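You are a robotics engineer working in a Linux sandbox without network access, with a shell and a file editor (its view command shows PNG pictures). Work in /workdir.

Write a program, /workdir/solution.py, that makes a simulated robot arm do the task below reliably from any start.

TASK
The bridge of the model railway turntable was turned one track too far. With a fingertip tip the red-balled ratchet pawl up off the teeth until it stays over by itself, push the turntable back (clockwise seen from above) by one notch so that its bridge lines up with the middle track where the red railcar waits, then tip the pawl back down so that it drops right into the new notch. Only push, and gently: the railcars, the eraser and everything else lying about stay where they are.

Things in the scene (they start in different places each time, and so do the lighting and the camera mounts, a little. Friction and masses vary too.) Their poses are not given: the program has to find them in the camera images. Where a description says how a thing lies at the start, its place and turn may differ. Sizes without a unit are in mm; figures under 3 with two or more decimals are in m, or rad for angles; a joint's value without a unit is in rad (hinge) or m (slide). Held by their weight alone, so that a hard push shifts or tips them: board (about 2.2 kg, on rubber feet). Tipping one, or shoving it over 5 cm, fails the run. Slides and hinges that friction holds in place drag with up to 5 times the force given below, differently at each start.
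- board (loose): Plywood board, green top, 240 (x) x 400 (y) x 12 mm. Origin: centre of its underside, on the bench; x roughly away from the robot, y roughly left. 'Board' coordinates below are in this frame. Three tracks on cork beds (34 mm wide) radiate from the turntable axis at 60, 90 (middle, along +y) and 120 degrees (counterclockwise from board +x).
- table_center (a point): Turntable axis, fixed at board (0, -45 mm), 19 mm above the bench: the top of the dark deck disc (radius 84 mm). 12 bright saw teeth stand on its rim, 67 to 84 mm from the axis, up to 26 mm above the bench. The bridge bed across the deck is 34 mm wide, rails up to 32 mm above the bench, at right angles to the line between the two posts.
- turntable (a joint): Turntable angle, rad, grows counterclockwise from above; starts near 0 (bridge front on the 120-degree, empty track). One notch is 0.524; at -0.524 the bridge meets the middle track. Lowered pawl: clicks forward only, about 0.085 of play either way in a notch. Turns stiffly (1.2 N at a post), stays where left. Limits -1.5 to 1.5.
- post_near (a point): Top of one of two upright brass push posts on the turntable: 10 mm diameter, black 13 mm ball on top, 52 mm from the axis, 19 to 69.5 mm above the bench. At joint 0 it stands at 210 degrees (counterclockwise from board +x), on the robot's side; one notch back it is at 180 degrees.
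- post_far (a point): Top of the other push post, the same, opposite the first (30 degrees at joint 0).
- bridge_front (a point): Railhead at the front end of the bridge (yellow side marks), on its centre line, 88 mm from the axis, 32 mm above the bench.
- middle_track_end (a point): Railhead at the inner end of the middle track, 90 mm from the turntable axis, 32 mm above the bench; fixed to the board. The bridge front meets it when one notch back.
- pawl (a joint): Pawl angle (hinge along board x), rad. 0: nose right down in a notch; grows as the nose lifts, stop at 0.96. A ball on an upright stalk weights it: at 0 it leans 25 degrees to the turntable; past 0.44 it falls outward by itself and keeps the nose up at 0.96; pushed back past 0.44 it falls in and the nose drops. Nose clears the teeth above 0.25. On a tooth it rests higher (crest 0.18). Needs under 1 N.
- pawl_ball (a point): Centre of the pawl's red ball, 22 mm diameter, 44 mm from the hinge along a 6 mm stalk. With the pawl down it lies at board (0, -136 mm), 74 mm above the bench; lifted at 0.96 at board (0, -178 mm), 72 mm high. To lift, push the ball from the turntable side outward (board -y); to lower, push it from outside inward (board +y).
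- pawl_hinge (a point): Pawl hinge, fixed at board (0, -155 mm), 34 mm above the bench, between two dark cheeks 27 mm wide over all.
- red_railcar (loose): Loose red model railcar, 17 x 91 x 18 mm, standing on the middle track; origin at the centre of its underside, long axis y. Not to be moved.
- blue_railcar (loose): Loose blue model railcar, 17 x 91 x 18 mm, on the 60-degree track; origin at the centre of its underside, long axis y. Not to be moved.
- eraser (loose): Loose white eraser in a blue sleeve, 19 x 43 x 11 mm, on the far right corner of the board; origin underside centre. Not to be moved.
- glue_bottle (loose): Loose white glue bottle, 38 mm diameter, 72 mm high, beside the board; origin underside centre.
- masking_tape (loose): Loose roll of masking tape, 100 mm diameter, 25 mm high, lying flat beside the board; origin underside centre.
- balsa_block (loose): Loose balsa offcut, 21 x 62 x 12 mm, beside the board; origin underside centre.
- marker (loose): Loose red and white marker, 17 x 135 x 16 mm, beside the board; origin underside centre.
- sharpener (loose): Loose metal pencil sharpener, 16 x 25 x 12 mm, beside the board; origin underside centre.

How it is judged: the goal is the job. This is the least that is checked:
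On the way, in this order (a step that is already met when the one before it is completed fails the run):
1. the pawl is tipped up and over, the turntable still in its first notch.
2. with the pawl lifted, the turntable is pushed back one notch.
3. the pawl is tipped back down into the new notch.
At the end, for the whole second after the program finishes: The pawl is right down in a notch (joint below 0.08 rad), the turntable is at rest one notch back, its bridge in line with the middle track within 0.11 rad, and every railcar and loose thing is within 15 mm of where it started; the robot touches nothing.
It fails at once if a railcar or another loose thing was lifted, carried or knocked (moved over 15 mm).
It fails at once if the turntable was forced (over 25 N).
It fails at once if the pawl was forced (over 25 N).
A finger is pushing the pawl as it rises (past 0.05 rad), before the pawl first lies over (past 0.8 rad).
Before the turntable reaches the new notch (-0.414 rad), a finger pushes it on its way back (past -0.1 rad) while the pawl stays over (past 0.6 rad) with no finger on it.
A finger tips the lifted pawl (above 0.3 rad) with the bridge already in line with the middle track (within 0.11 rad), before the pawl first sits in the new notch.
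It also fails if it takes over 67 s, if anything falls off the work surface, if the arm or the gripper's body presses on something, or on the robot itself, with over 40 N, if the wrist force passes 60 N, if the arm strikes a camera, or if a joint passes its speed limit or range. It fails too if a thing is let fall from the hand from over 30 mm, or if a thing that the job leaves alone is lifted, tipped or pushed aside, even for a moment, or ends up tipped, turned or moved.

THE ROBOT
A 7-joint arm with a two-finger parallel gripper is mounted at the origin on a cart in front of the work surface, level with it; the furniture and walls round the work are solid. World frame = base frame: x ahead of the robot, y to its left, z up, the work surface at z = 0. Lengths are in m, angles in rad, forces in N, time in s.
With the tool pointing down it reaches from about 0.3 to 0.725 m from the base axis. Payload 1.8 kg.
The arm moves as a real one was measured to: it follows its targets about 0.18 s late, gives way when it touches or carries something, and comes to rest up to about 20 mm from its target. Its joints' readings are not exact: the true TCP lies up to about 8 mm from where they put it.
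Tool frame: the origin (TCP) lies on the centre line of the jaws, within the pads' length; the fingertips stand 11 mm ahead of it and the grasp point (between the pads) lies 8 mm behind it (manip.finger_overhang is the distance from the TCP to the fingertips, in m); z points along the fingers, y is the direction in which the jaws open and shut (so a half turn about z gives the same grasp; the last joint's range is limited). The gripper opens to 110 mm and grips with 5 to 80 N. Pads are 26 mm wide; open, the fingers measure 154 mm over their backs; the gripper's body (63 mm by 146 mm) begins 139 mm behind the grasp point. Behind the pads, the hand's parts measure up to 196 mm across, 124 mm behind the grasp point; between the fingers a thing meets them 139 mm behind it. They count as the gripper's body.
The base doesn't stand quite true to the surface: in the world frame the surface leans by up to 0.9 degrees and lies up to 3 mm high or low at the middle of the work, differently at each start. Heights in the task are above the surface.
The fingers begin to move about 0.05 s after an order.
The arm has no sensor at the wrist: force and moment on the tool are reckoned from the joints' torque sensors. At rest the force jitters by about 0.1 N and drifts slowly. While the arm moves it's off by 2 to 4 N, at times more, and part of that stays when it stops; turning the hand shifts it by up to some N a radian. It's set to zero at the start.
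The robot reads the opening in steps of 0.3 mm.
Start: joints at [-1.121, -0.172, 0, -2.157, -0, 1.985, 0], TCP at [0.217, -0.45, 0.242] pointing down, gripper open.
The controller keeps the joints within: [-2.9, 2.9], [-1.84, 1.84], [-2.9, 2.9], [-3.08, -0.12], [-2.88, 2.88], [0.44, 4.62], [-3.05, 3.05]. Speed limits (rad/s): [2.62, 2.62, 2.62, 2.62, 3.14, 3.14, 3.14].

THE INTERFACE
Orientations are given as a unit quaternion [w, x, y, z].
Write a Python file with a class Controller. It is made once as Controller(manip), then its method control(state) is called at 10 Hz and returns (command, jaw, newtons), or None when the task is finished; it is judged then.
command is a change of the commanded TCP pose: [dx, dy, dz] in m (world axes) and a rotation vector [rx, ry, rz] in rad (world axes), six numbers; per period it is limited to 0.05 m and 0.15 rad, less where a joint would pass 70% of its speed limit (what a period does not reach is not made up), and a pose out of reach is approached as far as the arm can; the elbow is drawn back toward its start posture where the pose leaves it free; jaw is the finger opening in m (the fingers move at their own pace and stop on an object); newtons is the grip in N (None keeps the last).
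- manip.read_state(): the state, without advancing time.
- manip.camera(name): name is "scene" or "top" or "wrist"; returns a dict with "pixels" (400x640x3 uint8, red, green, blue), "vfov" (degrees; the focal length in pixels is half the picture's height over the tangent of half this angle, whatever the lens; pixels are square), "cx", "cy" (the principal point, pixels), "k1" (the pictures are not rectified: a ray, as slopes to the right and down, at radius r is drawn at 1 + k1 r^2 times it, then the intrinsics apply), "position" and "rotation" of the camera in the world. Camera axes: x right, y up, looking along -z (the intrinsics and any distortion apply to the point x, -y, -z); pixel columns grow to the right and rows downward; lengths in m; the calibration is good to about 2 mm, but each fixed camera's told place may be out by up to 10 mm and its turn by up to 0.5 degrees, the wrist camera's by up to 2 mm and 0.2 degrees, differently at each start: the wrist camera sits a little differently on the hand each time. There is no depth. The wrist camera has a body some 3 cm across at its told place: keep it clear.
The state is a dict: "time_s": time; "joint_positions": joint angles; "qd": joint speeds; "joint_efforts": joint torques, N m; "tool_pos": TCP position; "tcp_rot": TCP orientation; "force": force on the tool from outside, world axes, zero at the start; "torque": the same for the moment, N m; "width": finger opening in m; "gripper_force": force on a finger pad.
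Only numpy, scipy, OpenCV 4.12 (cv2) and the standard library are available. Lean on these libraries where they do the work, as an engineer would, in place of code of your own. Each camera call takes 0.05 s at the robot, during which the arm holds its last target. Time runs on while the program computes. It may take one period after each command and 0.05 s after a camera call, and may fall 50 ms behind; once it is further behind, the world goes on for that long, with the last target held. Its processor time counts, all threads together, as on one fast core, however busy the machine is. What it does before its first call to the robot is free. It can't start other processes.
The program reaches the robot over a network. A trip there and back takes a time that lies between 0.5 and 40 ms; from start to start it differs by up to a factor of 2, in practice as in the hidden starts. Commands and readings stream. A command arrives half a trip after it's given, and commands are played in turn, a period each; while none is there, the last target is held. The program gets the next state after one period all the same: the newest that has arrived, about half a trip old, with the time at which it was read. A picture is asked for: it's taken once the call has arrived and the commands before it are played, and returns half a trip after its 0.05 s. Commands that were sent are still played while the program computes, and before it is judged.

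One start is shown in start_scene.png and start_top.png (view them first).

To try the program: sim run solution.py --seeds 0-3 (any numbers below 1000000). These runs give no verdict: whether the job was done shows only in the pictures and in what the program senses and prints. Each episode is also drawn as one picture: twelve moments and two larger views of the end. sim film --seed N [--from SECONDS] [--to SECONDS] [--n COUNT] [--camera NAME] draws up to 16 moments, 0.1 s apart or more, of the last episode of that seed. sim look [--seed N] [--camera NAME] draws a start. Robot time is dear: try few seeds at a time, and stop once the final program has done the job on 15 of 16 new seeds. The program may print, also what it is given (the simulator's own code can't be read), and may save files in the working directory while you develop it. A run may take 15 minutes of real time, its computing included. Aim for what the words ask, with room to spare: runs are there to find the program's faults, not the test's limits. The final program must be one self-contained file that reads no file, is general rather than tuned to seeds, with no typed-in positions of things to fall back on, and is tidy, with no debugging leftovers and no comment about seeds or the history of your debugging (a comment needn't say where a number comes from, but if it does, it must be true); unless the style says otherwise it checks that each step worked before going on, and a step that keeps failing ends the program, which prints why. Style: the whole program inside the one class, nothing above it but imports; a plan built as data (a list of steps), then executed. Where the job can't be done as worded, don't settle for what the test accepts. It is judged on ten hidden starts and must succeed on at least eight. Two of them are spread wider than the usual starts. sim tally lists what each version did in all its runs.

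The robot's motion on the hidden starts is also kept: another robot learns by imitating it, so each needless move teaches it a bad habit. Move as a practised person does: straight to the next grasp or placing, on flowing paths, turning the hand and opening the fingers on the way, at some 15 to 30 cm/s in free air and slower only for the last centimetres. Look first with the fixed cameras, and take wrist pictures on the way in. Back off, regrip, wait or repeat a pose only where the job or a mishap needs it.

View /workdir/start_scene.png

View /workdir/start_top.png

```bash
cd /workdir; ls -la; sim --help; sim run --help; sim look --help; sim film --help; nproc; python3 -c "import numpy,scipy,cv2;print(numpy.__version__,scipy.__version__,cv2.__version__)"
```

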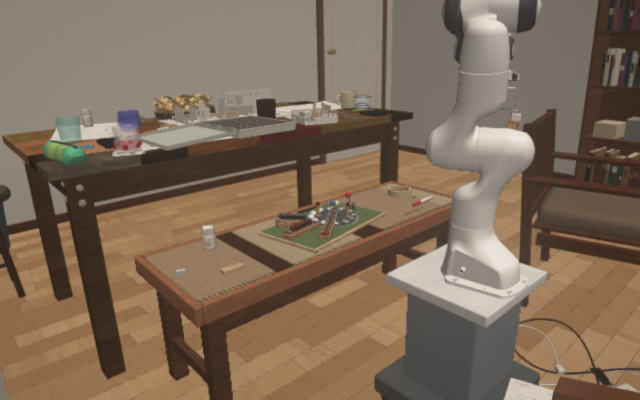

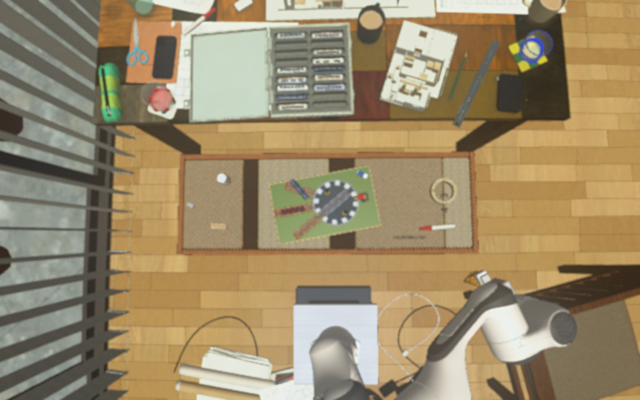

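```text
total 636
drwxr-xr-x  3 agent agent   4096 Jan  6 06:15 .
drwxr-xr-x 23 root  root    4096 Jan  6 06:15 ..
drwxr-xr-x  2 agent agent   4096 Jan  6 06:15 pics
-rw-r--r--  1 agent agent 293979 Jan  1  1970 start_scene.png
-rw-r--r--  1 agent agent 342863 Jan  1  1970 start_top.png
usage: sim [-h] {run,look,film,tally} ...

positional arguments:
  {run,look,film,tally}

options:
  -h, --help            show this help message and exit
usage: sim run [-h] [--seeds SEEDS] [--film] program

positional arguments:
  program

options:
  -h, --help     show this help message and exit
  --seeds SEEDS
  --film
usage: sim look [-h] [--seed SEED] [--camera CAMERA]

options:
  -h, --help       show this help message and exit
  --seed SEED
  --camera CAMERA
usage: sim film [-h] [--seed SEED] [--from START] [--to STOP] [--n N]
                [--camera CAMERA]

options:
  -h, --help       show this help message and exit
  --seed SEED
  --from START
  --to STOP
  --n N
  --camera CAMERA
4
2.3.5 1.16.1 4.12.0
```

```bash
cd /workdir; mkdir -p d; cat > probe.py <<'E'
import numpy as np, cv2, pickle, time
class Controller:
    def __init__(s,m):
        s.m=m; s.n=0
    def control(s,st):
        d={n:s.m.camera(n) for n in ("scene","top","wrist")}
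        d['st']=st
        print(st, s.m.finger_overhang, [a for a in dir(s.m) if a[0]!='_'])
        for n in ("scene","top","wrist"): print(n,{k:v for k,v in d[n].items() if k!='pixels'})
        pickle.dump(d,open('d/p_%d.pkl'%(time.time()*1000),'wb'))
        return None
E
sim run probe.py --seeds 0; ls d pics; for s in 1 2 3; do sim look --seed $s --camera top; done; sim look --seed 0 --camera wrist
```

```text
seed 0: ran (1.5 s)
  peaks (forces smoothed over 0.04 s; joint_speed as a share of its limit): {'wrist_N': 0.05, 'joint_speed': 0.0}
  printed:
    {'time_s': 0.0, 'joint_positions': array([-1.12100116e+00, -1.63088431e-01,  2.54393217e-06, -2.15622830e+00,
           -4.84340042e-06,  1.98547728e+00,  2.62085929e-06]), 'qd': array([-1.44094271e-03,  7.59428434e-05, -1.46378427e-03,  5.49652588e-04,
            8.27273786e-04,  2.26031043e-03, -5.57327056e-04]), 'joint_efforts': array([-1.37593998e-01, -2.81743194e+01, -2.28175962e-01,  2.58496935e+01,
            7.41474087e-01,  2.81566216e+00, -1.86441032e-02]), 'tool_pos': array([ 0.21721012, -0.44989464,  0.23808718]), 'tcp_rot': array([-0.00203469,  0.84698338, -0.53160556, -0.00324635]), 'force': array([0., 0., 0.]), 'torque': array([-0.00441276, -0.00285434, -0.0066375 ]), 'gripper_force': 0.0, 'width': 0.110625} 0.011 ['MotionError', 'camera', 'finger_overhang', 'read_state']
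    scene {'vfov': 47.32769336558406, 'cx': 330.2680941722946, 'cy': 199.32232307815974, 'k1': -0.04836356448854885, 'position': array([-0.5566307 ,  0.97108097,  0.55849141]), 'rotation': array([-0.32062809, -0.24640913,  0.52475744,  0.74907263])}
    top {'vfov': 57.785959613680284, 'cx': 317.03728643164465, 'cy': 204.26541747797594, 'k1': -0.04805768530384971, 'position': array([0.42596527, 0.05603781, 1.38762268]), 'rotation': array([-0.7062638 , -0.03325016,  0.02835654,  0.70659874])}
    wrist {'vfov': 59.49654606121654, 'cx': 314.61836714434105, 'cy': 195.99743891207737, 'k1': -0.011890709861710798, 'position': array([ 0.25066722, -0.5136382 ,  0.44836873]), 'rotation': array([-0.22118957,  0.02485794, -0.10875889,  0.96882855])}
1 run
d:
p_1799216177071.pkl

pics:
picture: /workdir/pics/look_1.png
picture: /workdir/pics/look_2.png
picture: /workdir/pics/look_3.png
picture: /workdir/pics/look_4.png
```

```bash
cd /workdir; ls pics; sim run probe.py --seeds 1-7 | grep -E "top|scene|wrist \{"; python3 -c "
import pickle,glob,cv2,numpy as np
fs=sorted(glob.glob('d/p_*'))
o=[];o2=[]
for f in fs:
    d=pickle.load(open(f,'rb'))
    o.append(cv2.resize(d['top']['pixels'][110:290,190:480,::-1],None,fx=3,fy=3,interpolation=cv2.INTER_CUBIC))
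    o2.append(d['scene']['pixels'][...,::-1])
cv2.imwrite('a.png',np.vstack([np.hstack(o[i:i+2]) for i in range(0,8,2)]))
cv2.imwrite('b.png',np.vstack([np.hstack(o2[i:i+2]) for i in range(0,8,2)]))
"
```

View /workdir/a.png

View /workdir/b.png

View /workdir/pics/look_4.png

```text
look_1.png
look_2.png
look_3.png
look_4.png
    scene {'vfov': 47.32769336558406, 'cx': 330.2680941722946, 'cy': 199.32232307815974, 'k1': -0.04836356448854885, 'position': array([-0.53200907,  0.99571648,  0.55895944]), 'rotation': array([-0.34146514, -0.24125066,  0.52619344,  0.74048642])}
    top {'vfov': 57.785959613680284, 'cx': 317.03728643164465, 'cy': 204.26541747797594, 'k1': -0.04805768530384971, 'position': array([0.43754442, 0.05957346, 1.37825607]), 'rotation': array([-0.70013018, -0.01643047,  0.01946954,  0.71356059])}
    wrist {'vfov': 59.49654606121654, 'cx': 314.61836714434105, 'cy': 195.99743891207737, 'k1': -0.011890709861710798, 'position': array([ 0.25066549, -0.5136365 ,  0.44837182]), 'rotation': array([-0.22118856,  0.02485458, -0.1087575 ,  0.96882902])}
    scene {'vfov': 47.32769336558406, 'cx': 330.2680941722946, 'cy': 199.32232307815974, 'k1': -0.04836356448854885, 'position': array([-0.56418909,  0.97285362,  0.55860596]), 'rotation': array([-0.3355117 , -0.24339102,  0.52458069,  0.74364495])}
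    top {'vfov': 57.785959613680284, 'cx': 317.03728643164465, 'cy': 204.26541747797594, 'k1': -0.04805768530384971, 'position': array([0.40649148, 0.03432997, 1.40950483]), 'rotation': array([-0.69545321, -0.03691747,  0.02592211,  0.71715409])}
    wrist {'vfov': 59.49654606121654, 'cx': 314.61836714434105, 'cy': 195.99743891207737, 'k1': -0.011890709861710798, 'position': array([ 0.25066521, -0.51364227,  0.44836493]), 'rotation': array([-0.22118971,  0.02485874, -0.10875906,  0.96882848])}
    scene {'vfov': 47.32769336558406, 'cx': 330.2680941722946, 'cy': 199.32232307815974, 'k1': -0.04836356448854885, 'position': array([-0.56004414,  0.98884065,  0.54253813]), 'rotation': array([-0.34305023, -0.24396685,  0.53571729,  0.73198614])}
    top {'vfov': 57.785959613680284, 'cx': 317.03728643164465, 'cy': 204.26541747797594, 'k1': -0.04805768530384971, 'position': array([0.40411251, 0.0427703 , 1.40049548]), 'rotation': array([-0.7020154 , -0.03208307,  0.02844762,  0.71086974])}
    wrist {'vfov': 59.49654606121654, 'cx': 314.61836714434105, 'cy': 195.99743891207737, 'k1': -0.011890709861710798, 'position': array([ 0.25066376, -0.51363349,  0.44838447]), 'rotation': array([-0.22119056,  0.02485777, -0.10874923,  0.96882941])}
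    scene {'vfov': 47.32769336558406, 'cx': 330.2680941722946, 'cy': 199.32232307815974, 'k1': -0.04836356448854885, 'position': array([-0.54123672,  1.00299021,  0.5815395 ]), 'rotation': array([-0.34269973, -0.23139172,  0.52705406,  0.74244784])}
    top {'vfov': 57.785959613680284, 'cx': 317.03728643164465, 'cy': 204.26541747797594, 'k1': -0.04805768530384971, 'position': array([0.43523936, 0.06069358, 1.37577127]), 'rotation': array([-0.69416069, -0.0260279 ,  0.0320077 ,  0.71863689])}
    wrist {'vfov': 59.49654606121654, 'cx': 314.61836714434105, 'cy': 195.99743891207737, 'k1': -0.011890709861710798, 'position': array([ 0.25066456, -0.51363378,  0.44837683]), 'rotation': array([-0.22118876,  0.02485434, -0.10875484,  0.96882928])}
    scene {'vfov': 47.32769336558406, 'cx': 330.2680941722946, 'cy': 199.32232307815974, 'k1': -0.04836356448854885, 'position': array([-0.54970224,  0.99912749,  0.56035792]), 'rotation': array([-0.3331011 , -0.25259443,  0.53149794,  0.73671545])}
    top {'vfov': 57.785959613680284, 'cx': 317.03728643164465, 'cy': 204.26541747797594, 'k1': -0.04805768530384971, 'position': array([0.39817581, 0.03780206, 1.403652  ]), 'rotation': array([-0.69791485, -0.03789778,  0.03104473,  0.71450321])}
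    wrist {'vfov': 59.49654606121654, 'cx': 314.61836714434105, 'cy': 195.99743891207737, 'k1': -0.011890709861710798, 'position': array([ 0.25066684, -0.51364415,  0.44836018]), 'rotation': array([-0.22118953,  0.02485928, -0.10876201,  0.96882817])}
    scene {'vfov': 47.32769336558406, 'cx': 330.2680941722946, 'cy': 199.32232307815974, 'k1': -0.04836356448854885, 'position': array([-0.53201197,  1.00608097,  0.58955197]), 'rotation': array([-0.32975213, -0.24570899,  0.52552202,  0.74479342])}
    top {'vfov': 57.785959613680284, 'cx': 317.03728643164465, 'cy': 204.26541747797594, 'k1': -0.04805768530384971, 'position': array([0.41894163, 0.03530088, 1.40822053]), 'rotation': array([ 0.71583773,  0.02722456, -0.02421508, -0.69731542])}
    wrist {'vfov': 59.49654606121654, 'cx': 314.61836714434105, 'cy': 195.99743891207737, 'k1': -0.011890709861710798, 'position': array([ 0.25066613, -0.51363798,  0.44836805]), 'rotation': array([-0.22118861,  0.02485554, -0.10875924,  0.96882879])}
    scene {'vfov': 47.32769336558406, 'cx': 330.2680941722946, 'cy': 199.32232307815974, 'k1': -0.04836356448854885, 'position': array([-0.57488368,  0.97897217,  0.54863264]), 'rotation': array([-0.32700746, -0.25407298,  0.53345484,  0.73752219])}
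    top {'vfov': 57.785959613680284, 'cx': 317.03728643164465, 'cy': 204.26541747797594, 'k1': -0.04805768530384971, 'position': array([0.41049073, 0.04981698, 1.37450767]), 'rotation': array([-0.70215452, -0.02196906,  0.03361619,  0.71089123])}
    wrist {'vfov': 59.49654606121654, 'cx': 314.61836714434105, 'cy': 195.99743891207737, 'k1': -0.011890709861710798, 'position': array([ 0.25066508, -0.51363791,  0.44836503]), 'rotation': array([-0.22118989,  0.02485968, -0.10875854,  0.96882847])}
```

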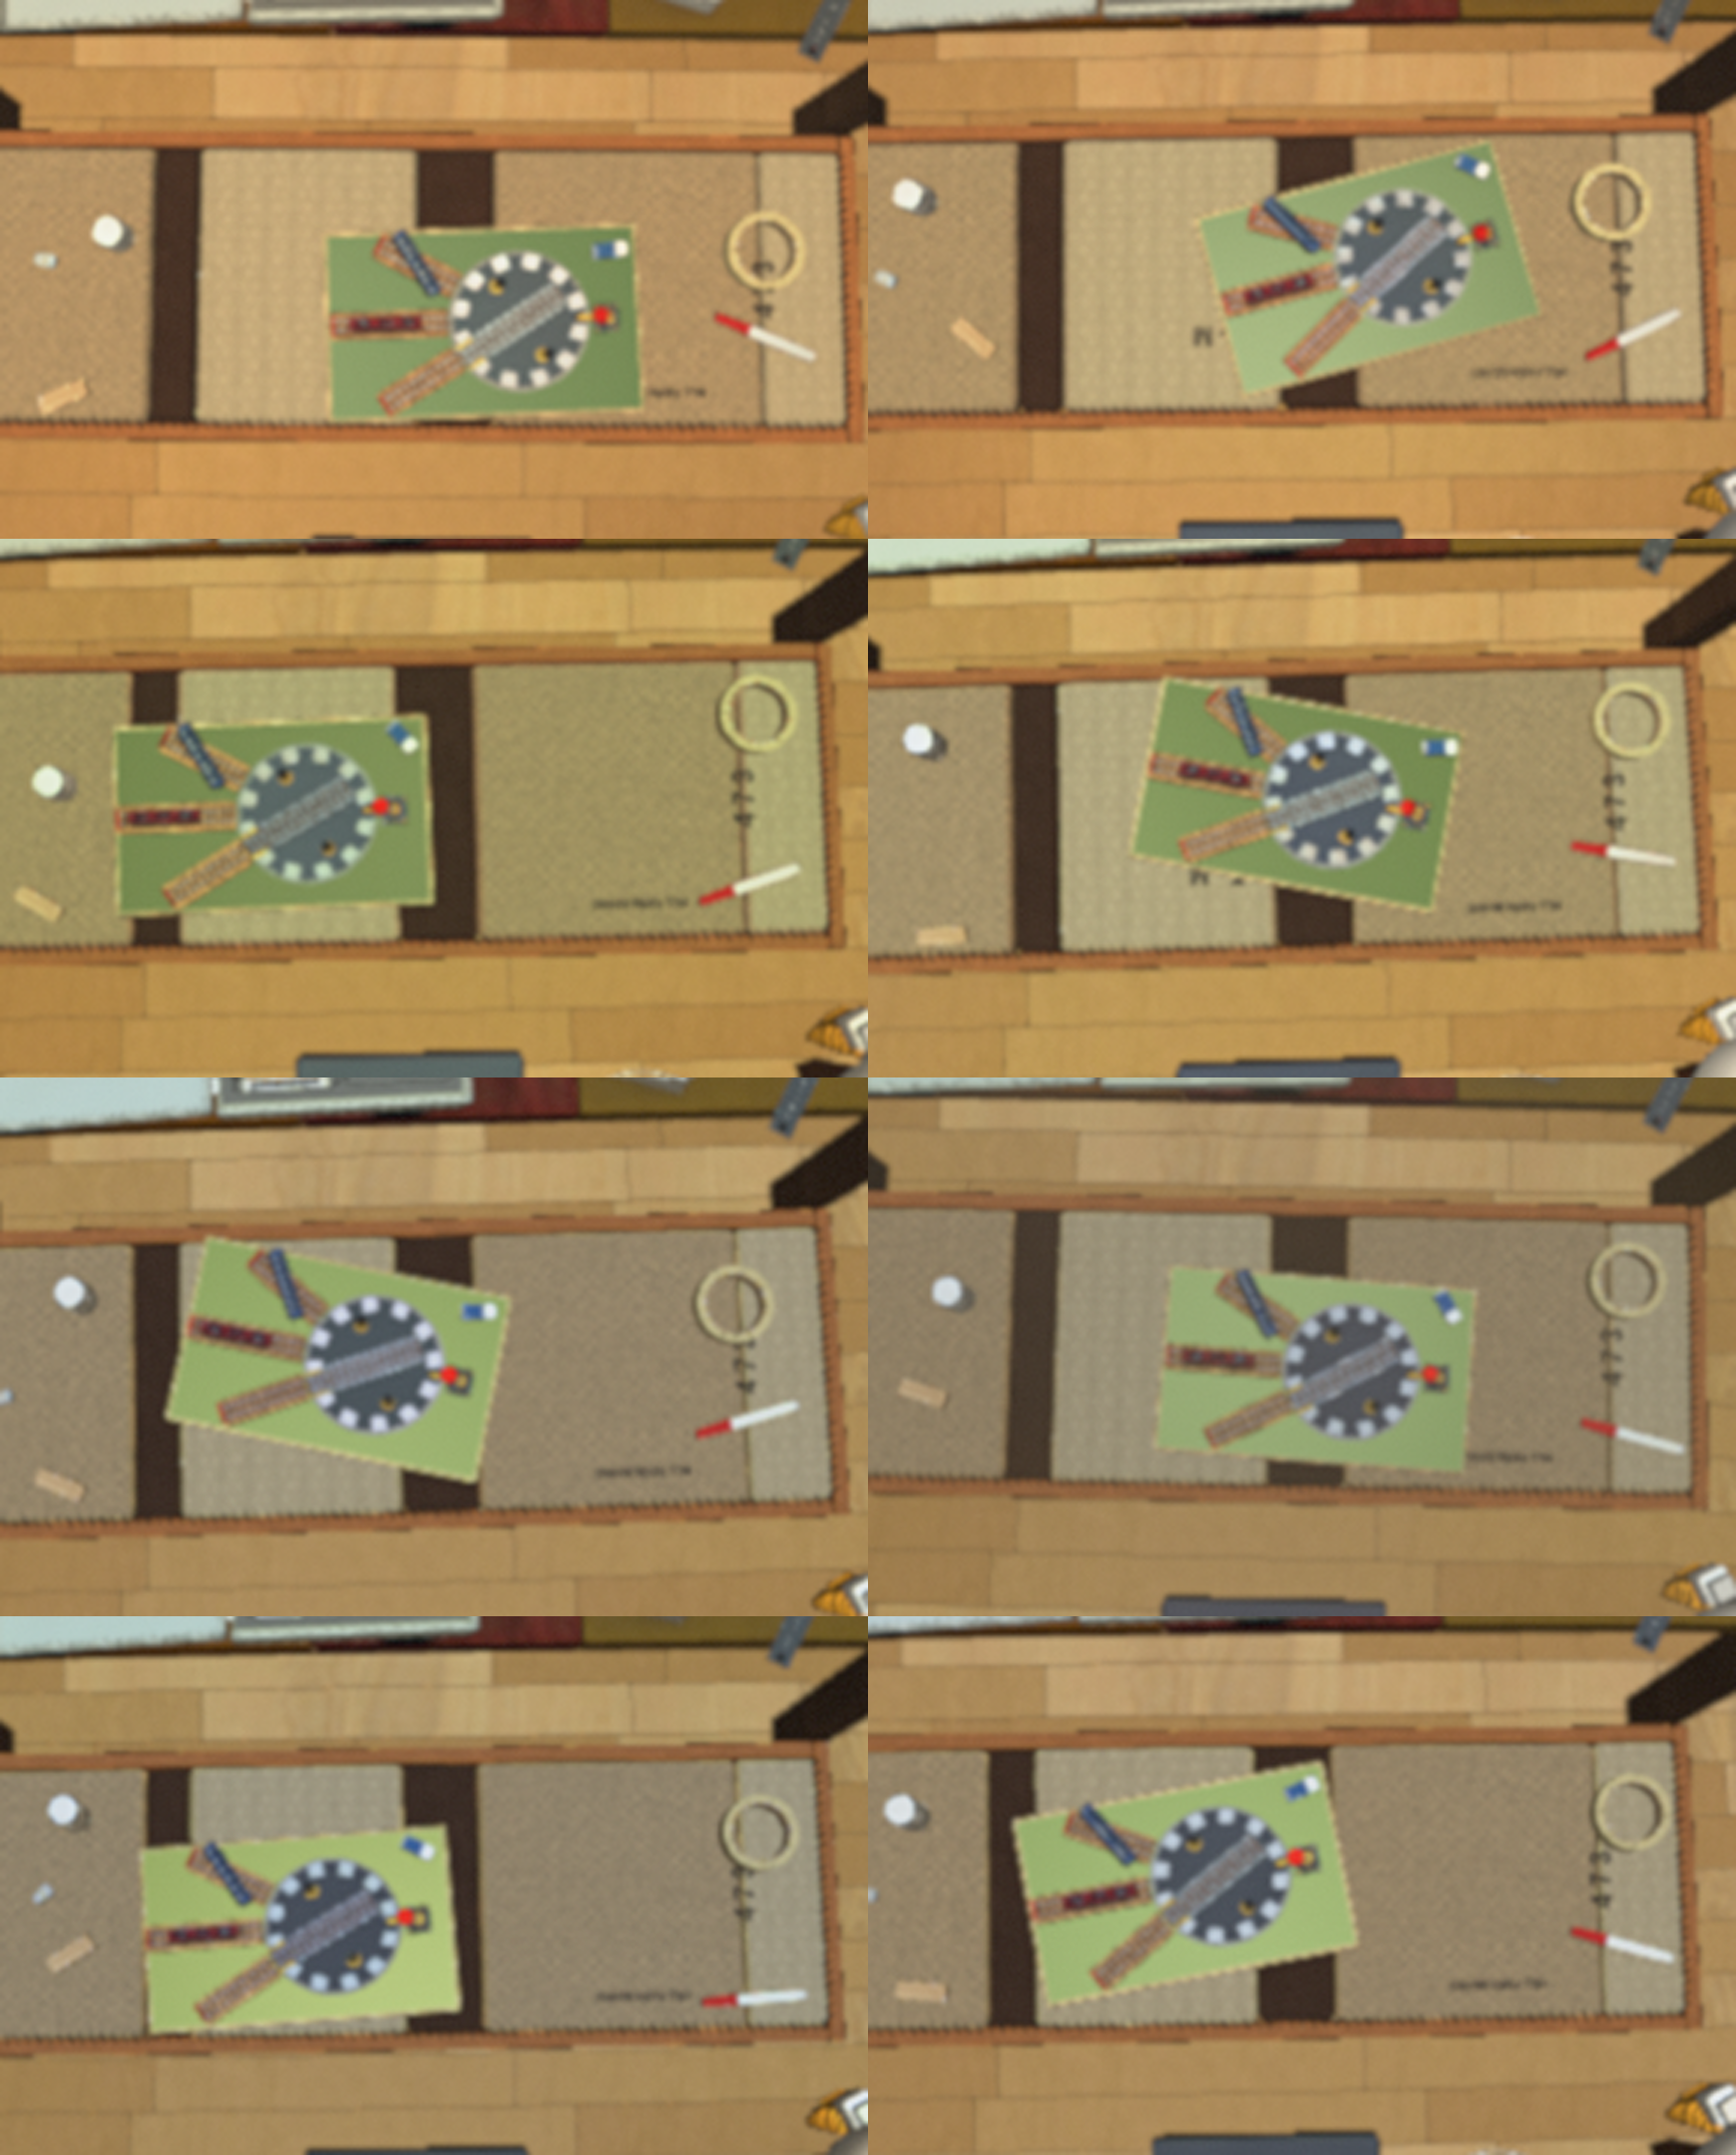

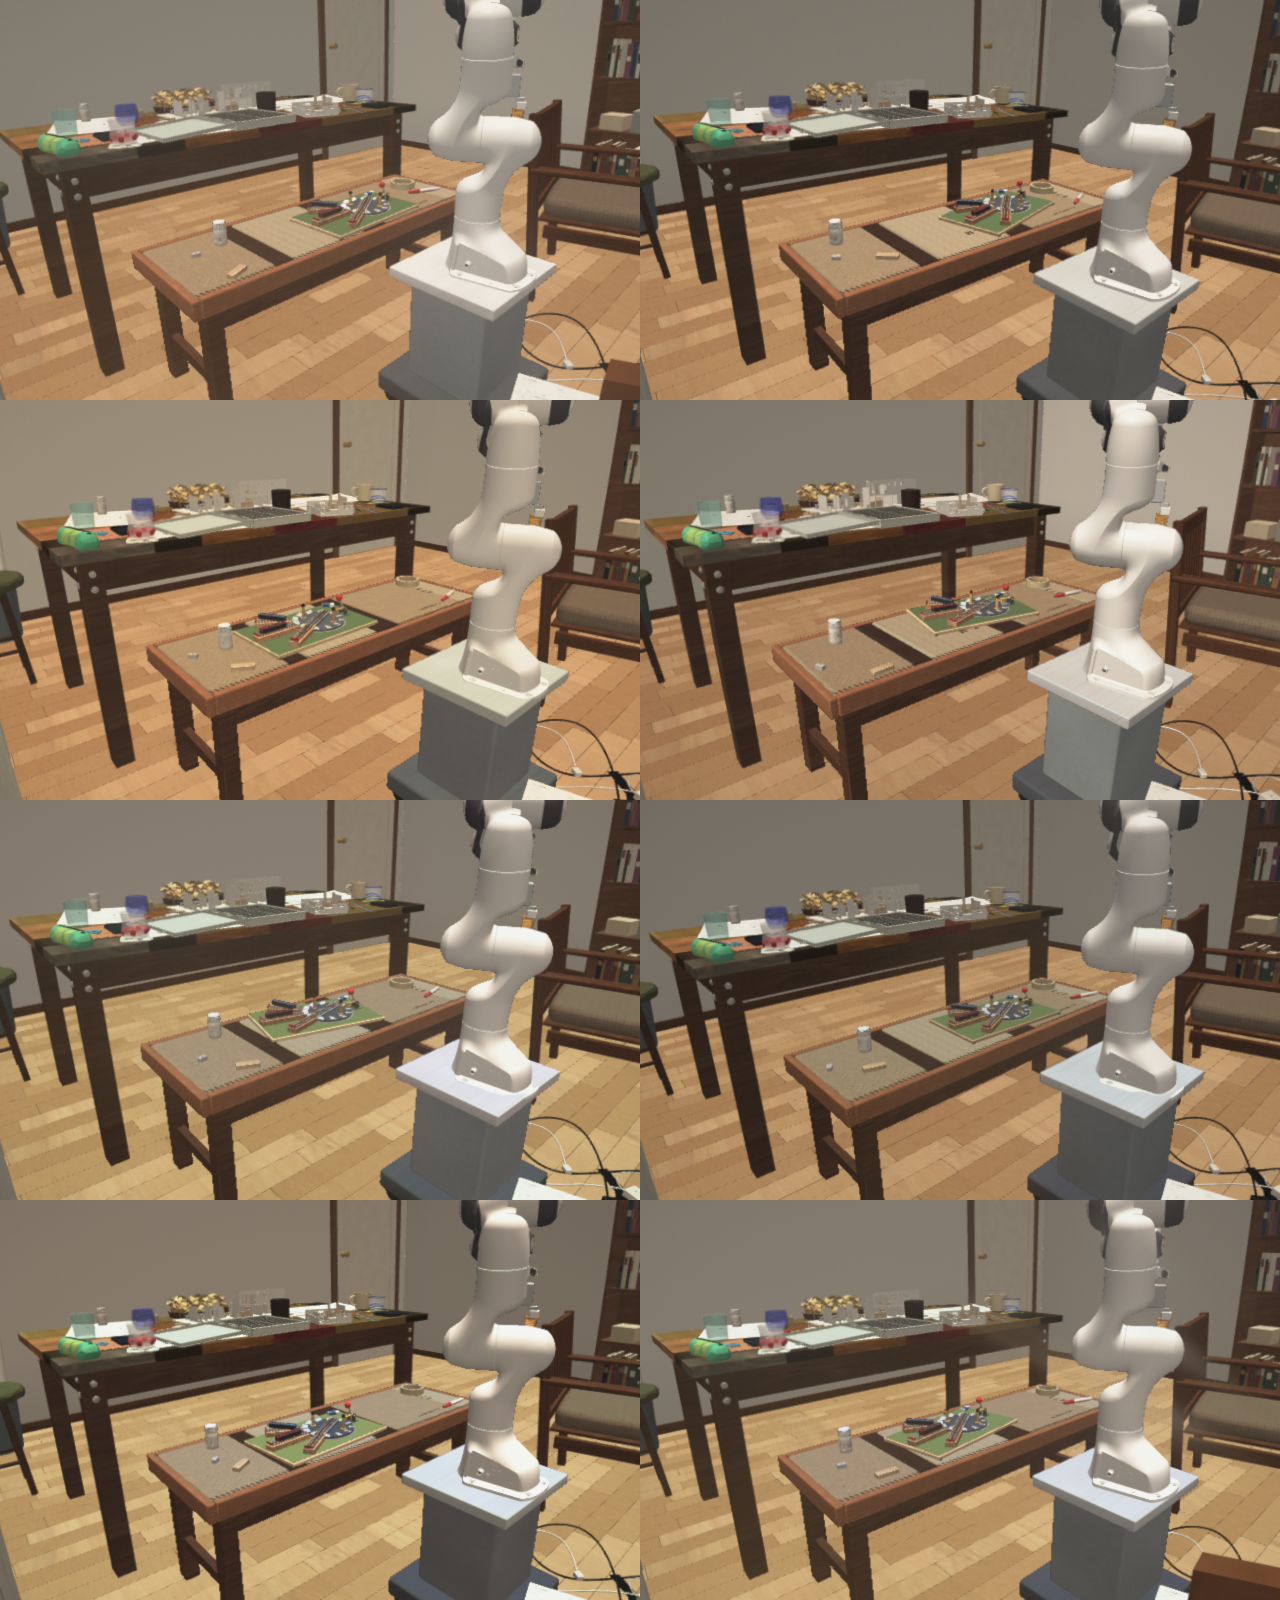

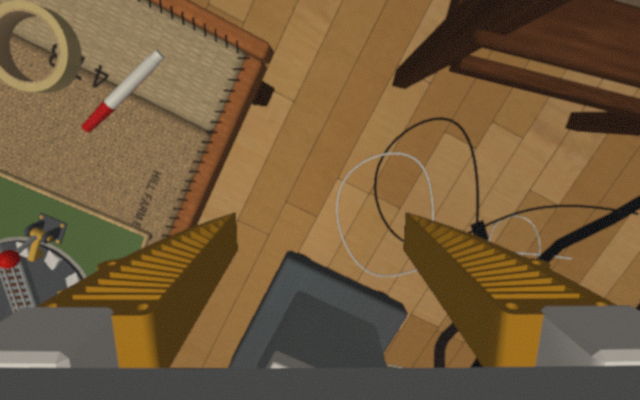

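```bash
cd /workdir; cat > geo.py <<'E'
import numpy as np, cv2
from scipy.spatial.transform import Rotation as Rot
def R(q): return Rot.from_quat(q,scalar_first=True)
def project(cam,P):
    p=(np.asarray(P)-cam['position'])@R(cam['rotation']).as_matrix()
    s=np.stack([p[...,0],-p[...,1]],-1)/-p[...,2:]
    s=s*(1+cam['k1']*(s**2).sum(-1,keepdims=True))
    return s*200/np.tan(np.radians(cam['vfov'])/2)+[cam['cx'],cam['cy']]
def plan(cam,c,yaw,z,half,res):
    g=np.arange(-half,half,res); X,Y=np.meshgrid(g,g,indexing='xy')
    co,si=np.cos(yaw),np.sin(yaw)
    P=np.stack([c[0]+co*X-si*Y,c[1]+si*X+co*Y,0*X+z],-1)
    return cv2.remap(cam['pixels'],project(cam,P).astype(np.float32),None,cv2.INTER_LINEAR)
def template(yaw,res):
    n=int(.17/res); g=np.arange(-n,n+1)*res; X,Y=np.meshgrid(g,g)
    x=np.cos(yaw)*X+np.sin(yaw)*Y; y=-np.sin(yaw)*X+np.cos(yaw)*Y
    r=np.hypot(x,y); a=np.arctan2(y,x)
    im=np.zeros(x.shape+(3,),np.float32); im[:]=(165,140,100)
    im[(abs(x)<.12)&(abs(y-.045)<.2)]=(135,165,95)
    for t in np.radians([60,90,120]):
        im[(abs(x*np.sin(t)-y*np.cos(t))<.017)&(y>0)]=(150,115,85)
    im[r<.088]=(85,92,95); im[(r<.084)&(r>.067)]=(150,150,150)
    im[(abs(x*np.sin(2.094)-y*np.cos(2.094))<.017)&(r<.088)]=(140,135,130)
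    im[np.hypot(x,y+.093)<.011]=(230,40,30)
    return im
def feat(im):
    l=np.log(im.astype(np.float32)+10)
    return np.dstack([4*(l[...,1]-l[...,0]),2*(l[...,1]-l[...,2]),l[...,1]])
def coarse(cam):
    res=.005
    im=feat(plan(cam,(.5,0),0,.019,.55,res)); best=(-1,)
    for yaw in np.radians(np.arange(-48,49,3)):
        t=feat(template(yaw,res)); m=cv2.matchTemplate(im,t,cv2.TM_CCOEFF_NORMED)
        _,v,_,l=cv2.minMaxLoc(m)
        if v>best[0]: best=(v,np.array([.5,0])-.55+(np.array(l)+t.shape[0]//2)*res,yaw)
    return best
if __name__=='__main__':
    import pickle,glob,time
    o=[]
    for f in sorted(glob.glob('d/p_*')):
        d=pickle.load(open(f,'rb')); t=time.process_time(); b=coarse(d['top']); print(b,time.process_time()-t)
        o.append(plan(d['top'],b[1],b[2],.019,.2,.001)[::-1,:,::-1].copy()); cv2.line(o[-1],(200,0),(200,400),(255,0,255));cv2.line(o[-1],(0,200),(400,200),(255,0,255))
    cv2.imwrite('a.png',np.vstack([np.hstack(o[:4]),np.hstack(o[4:8])]))
    s=d['st'];w=d['wrist'];T=R(s['tcp_rot']);print(T.inv().apply(w['position']-s['tool_pos']),(T.inv()*R(w['rotation'])).as_matrix())
E
python3 geo.py
```

View /workdir/a.png

```text
(0.7189422249794006, array([ 0.5  , -0.115]), np.float64(0.05235987755982989)) 0.8987951779999999
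(0.6953725814819336, array([ 0.56 , -0.155]), np.float64(0.2617993877991494)) 0.9556732339999998
(0.6825623512268066, array([0.525, 0.145]), np.float64(0.05235987755982989)) 0.8797676210000005
(0.7313743829727173, array([ 0.56 , -0.055]), np.float64(-0.20943951023931956)) 0.7126506900000003
(0.7366446256637573, array([0.545, 0.055]), np.float64(-0.20943951023931956)) 0.7730279879999999
(0.7360235452651978, array([ 0.51 , -0.095]), np.float64(-0.05235987755982989)) 0.7040623029999997
(0.6936180591583252, array([0.505, 0.115]), np.float64(0.05235987755982989)) 0.777373549
(0.7211878299713135, array([0.55, 0.06]), np.float64(0.20943951023931956)) 0.69906457
[ 0.07033539 -0.00241314 -0.21082596] [[-8.74133161e-04  9.76777961e-01  2.14252307e-01]
 [ 9.99999617e-01  8.63080372e-04  1.45132345e-04]
 [-4.31548845e-05  2.14252351e-01 -9.76778341e-01]]
```

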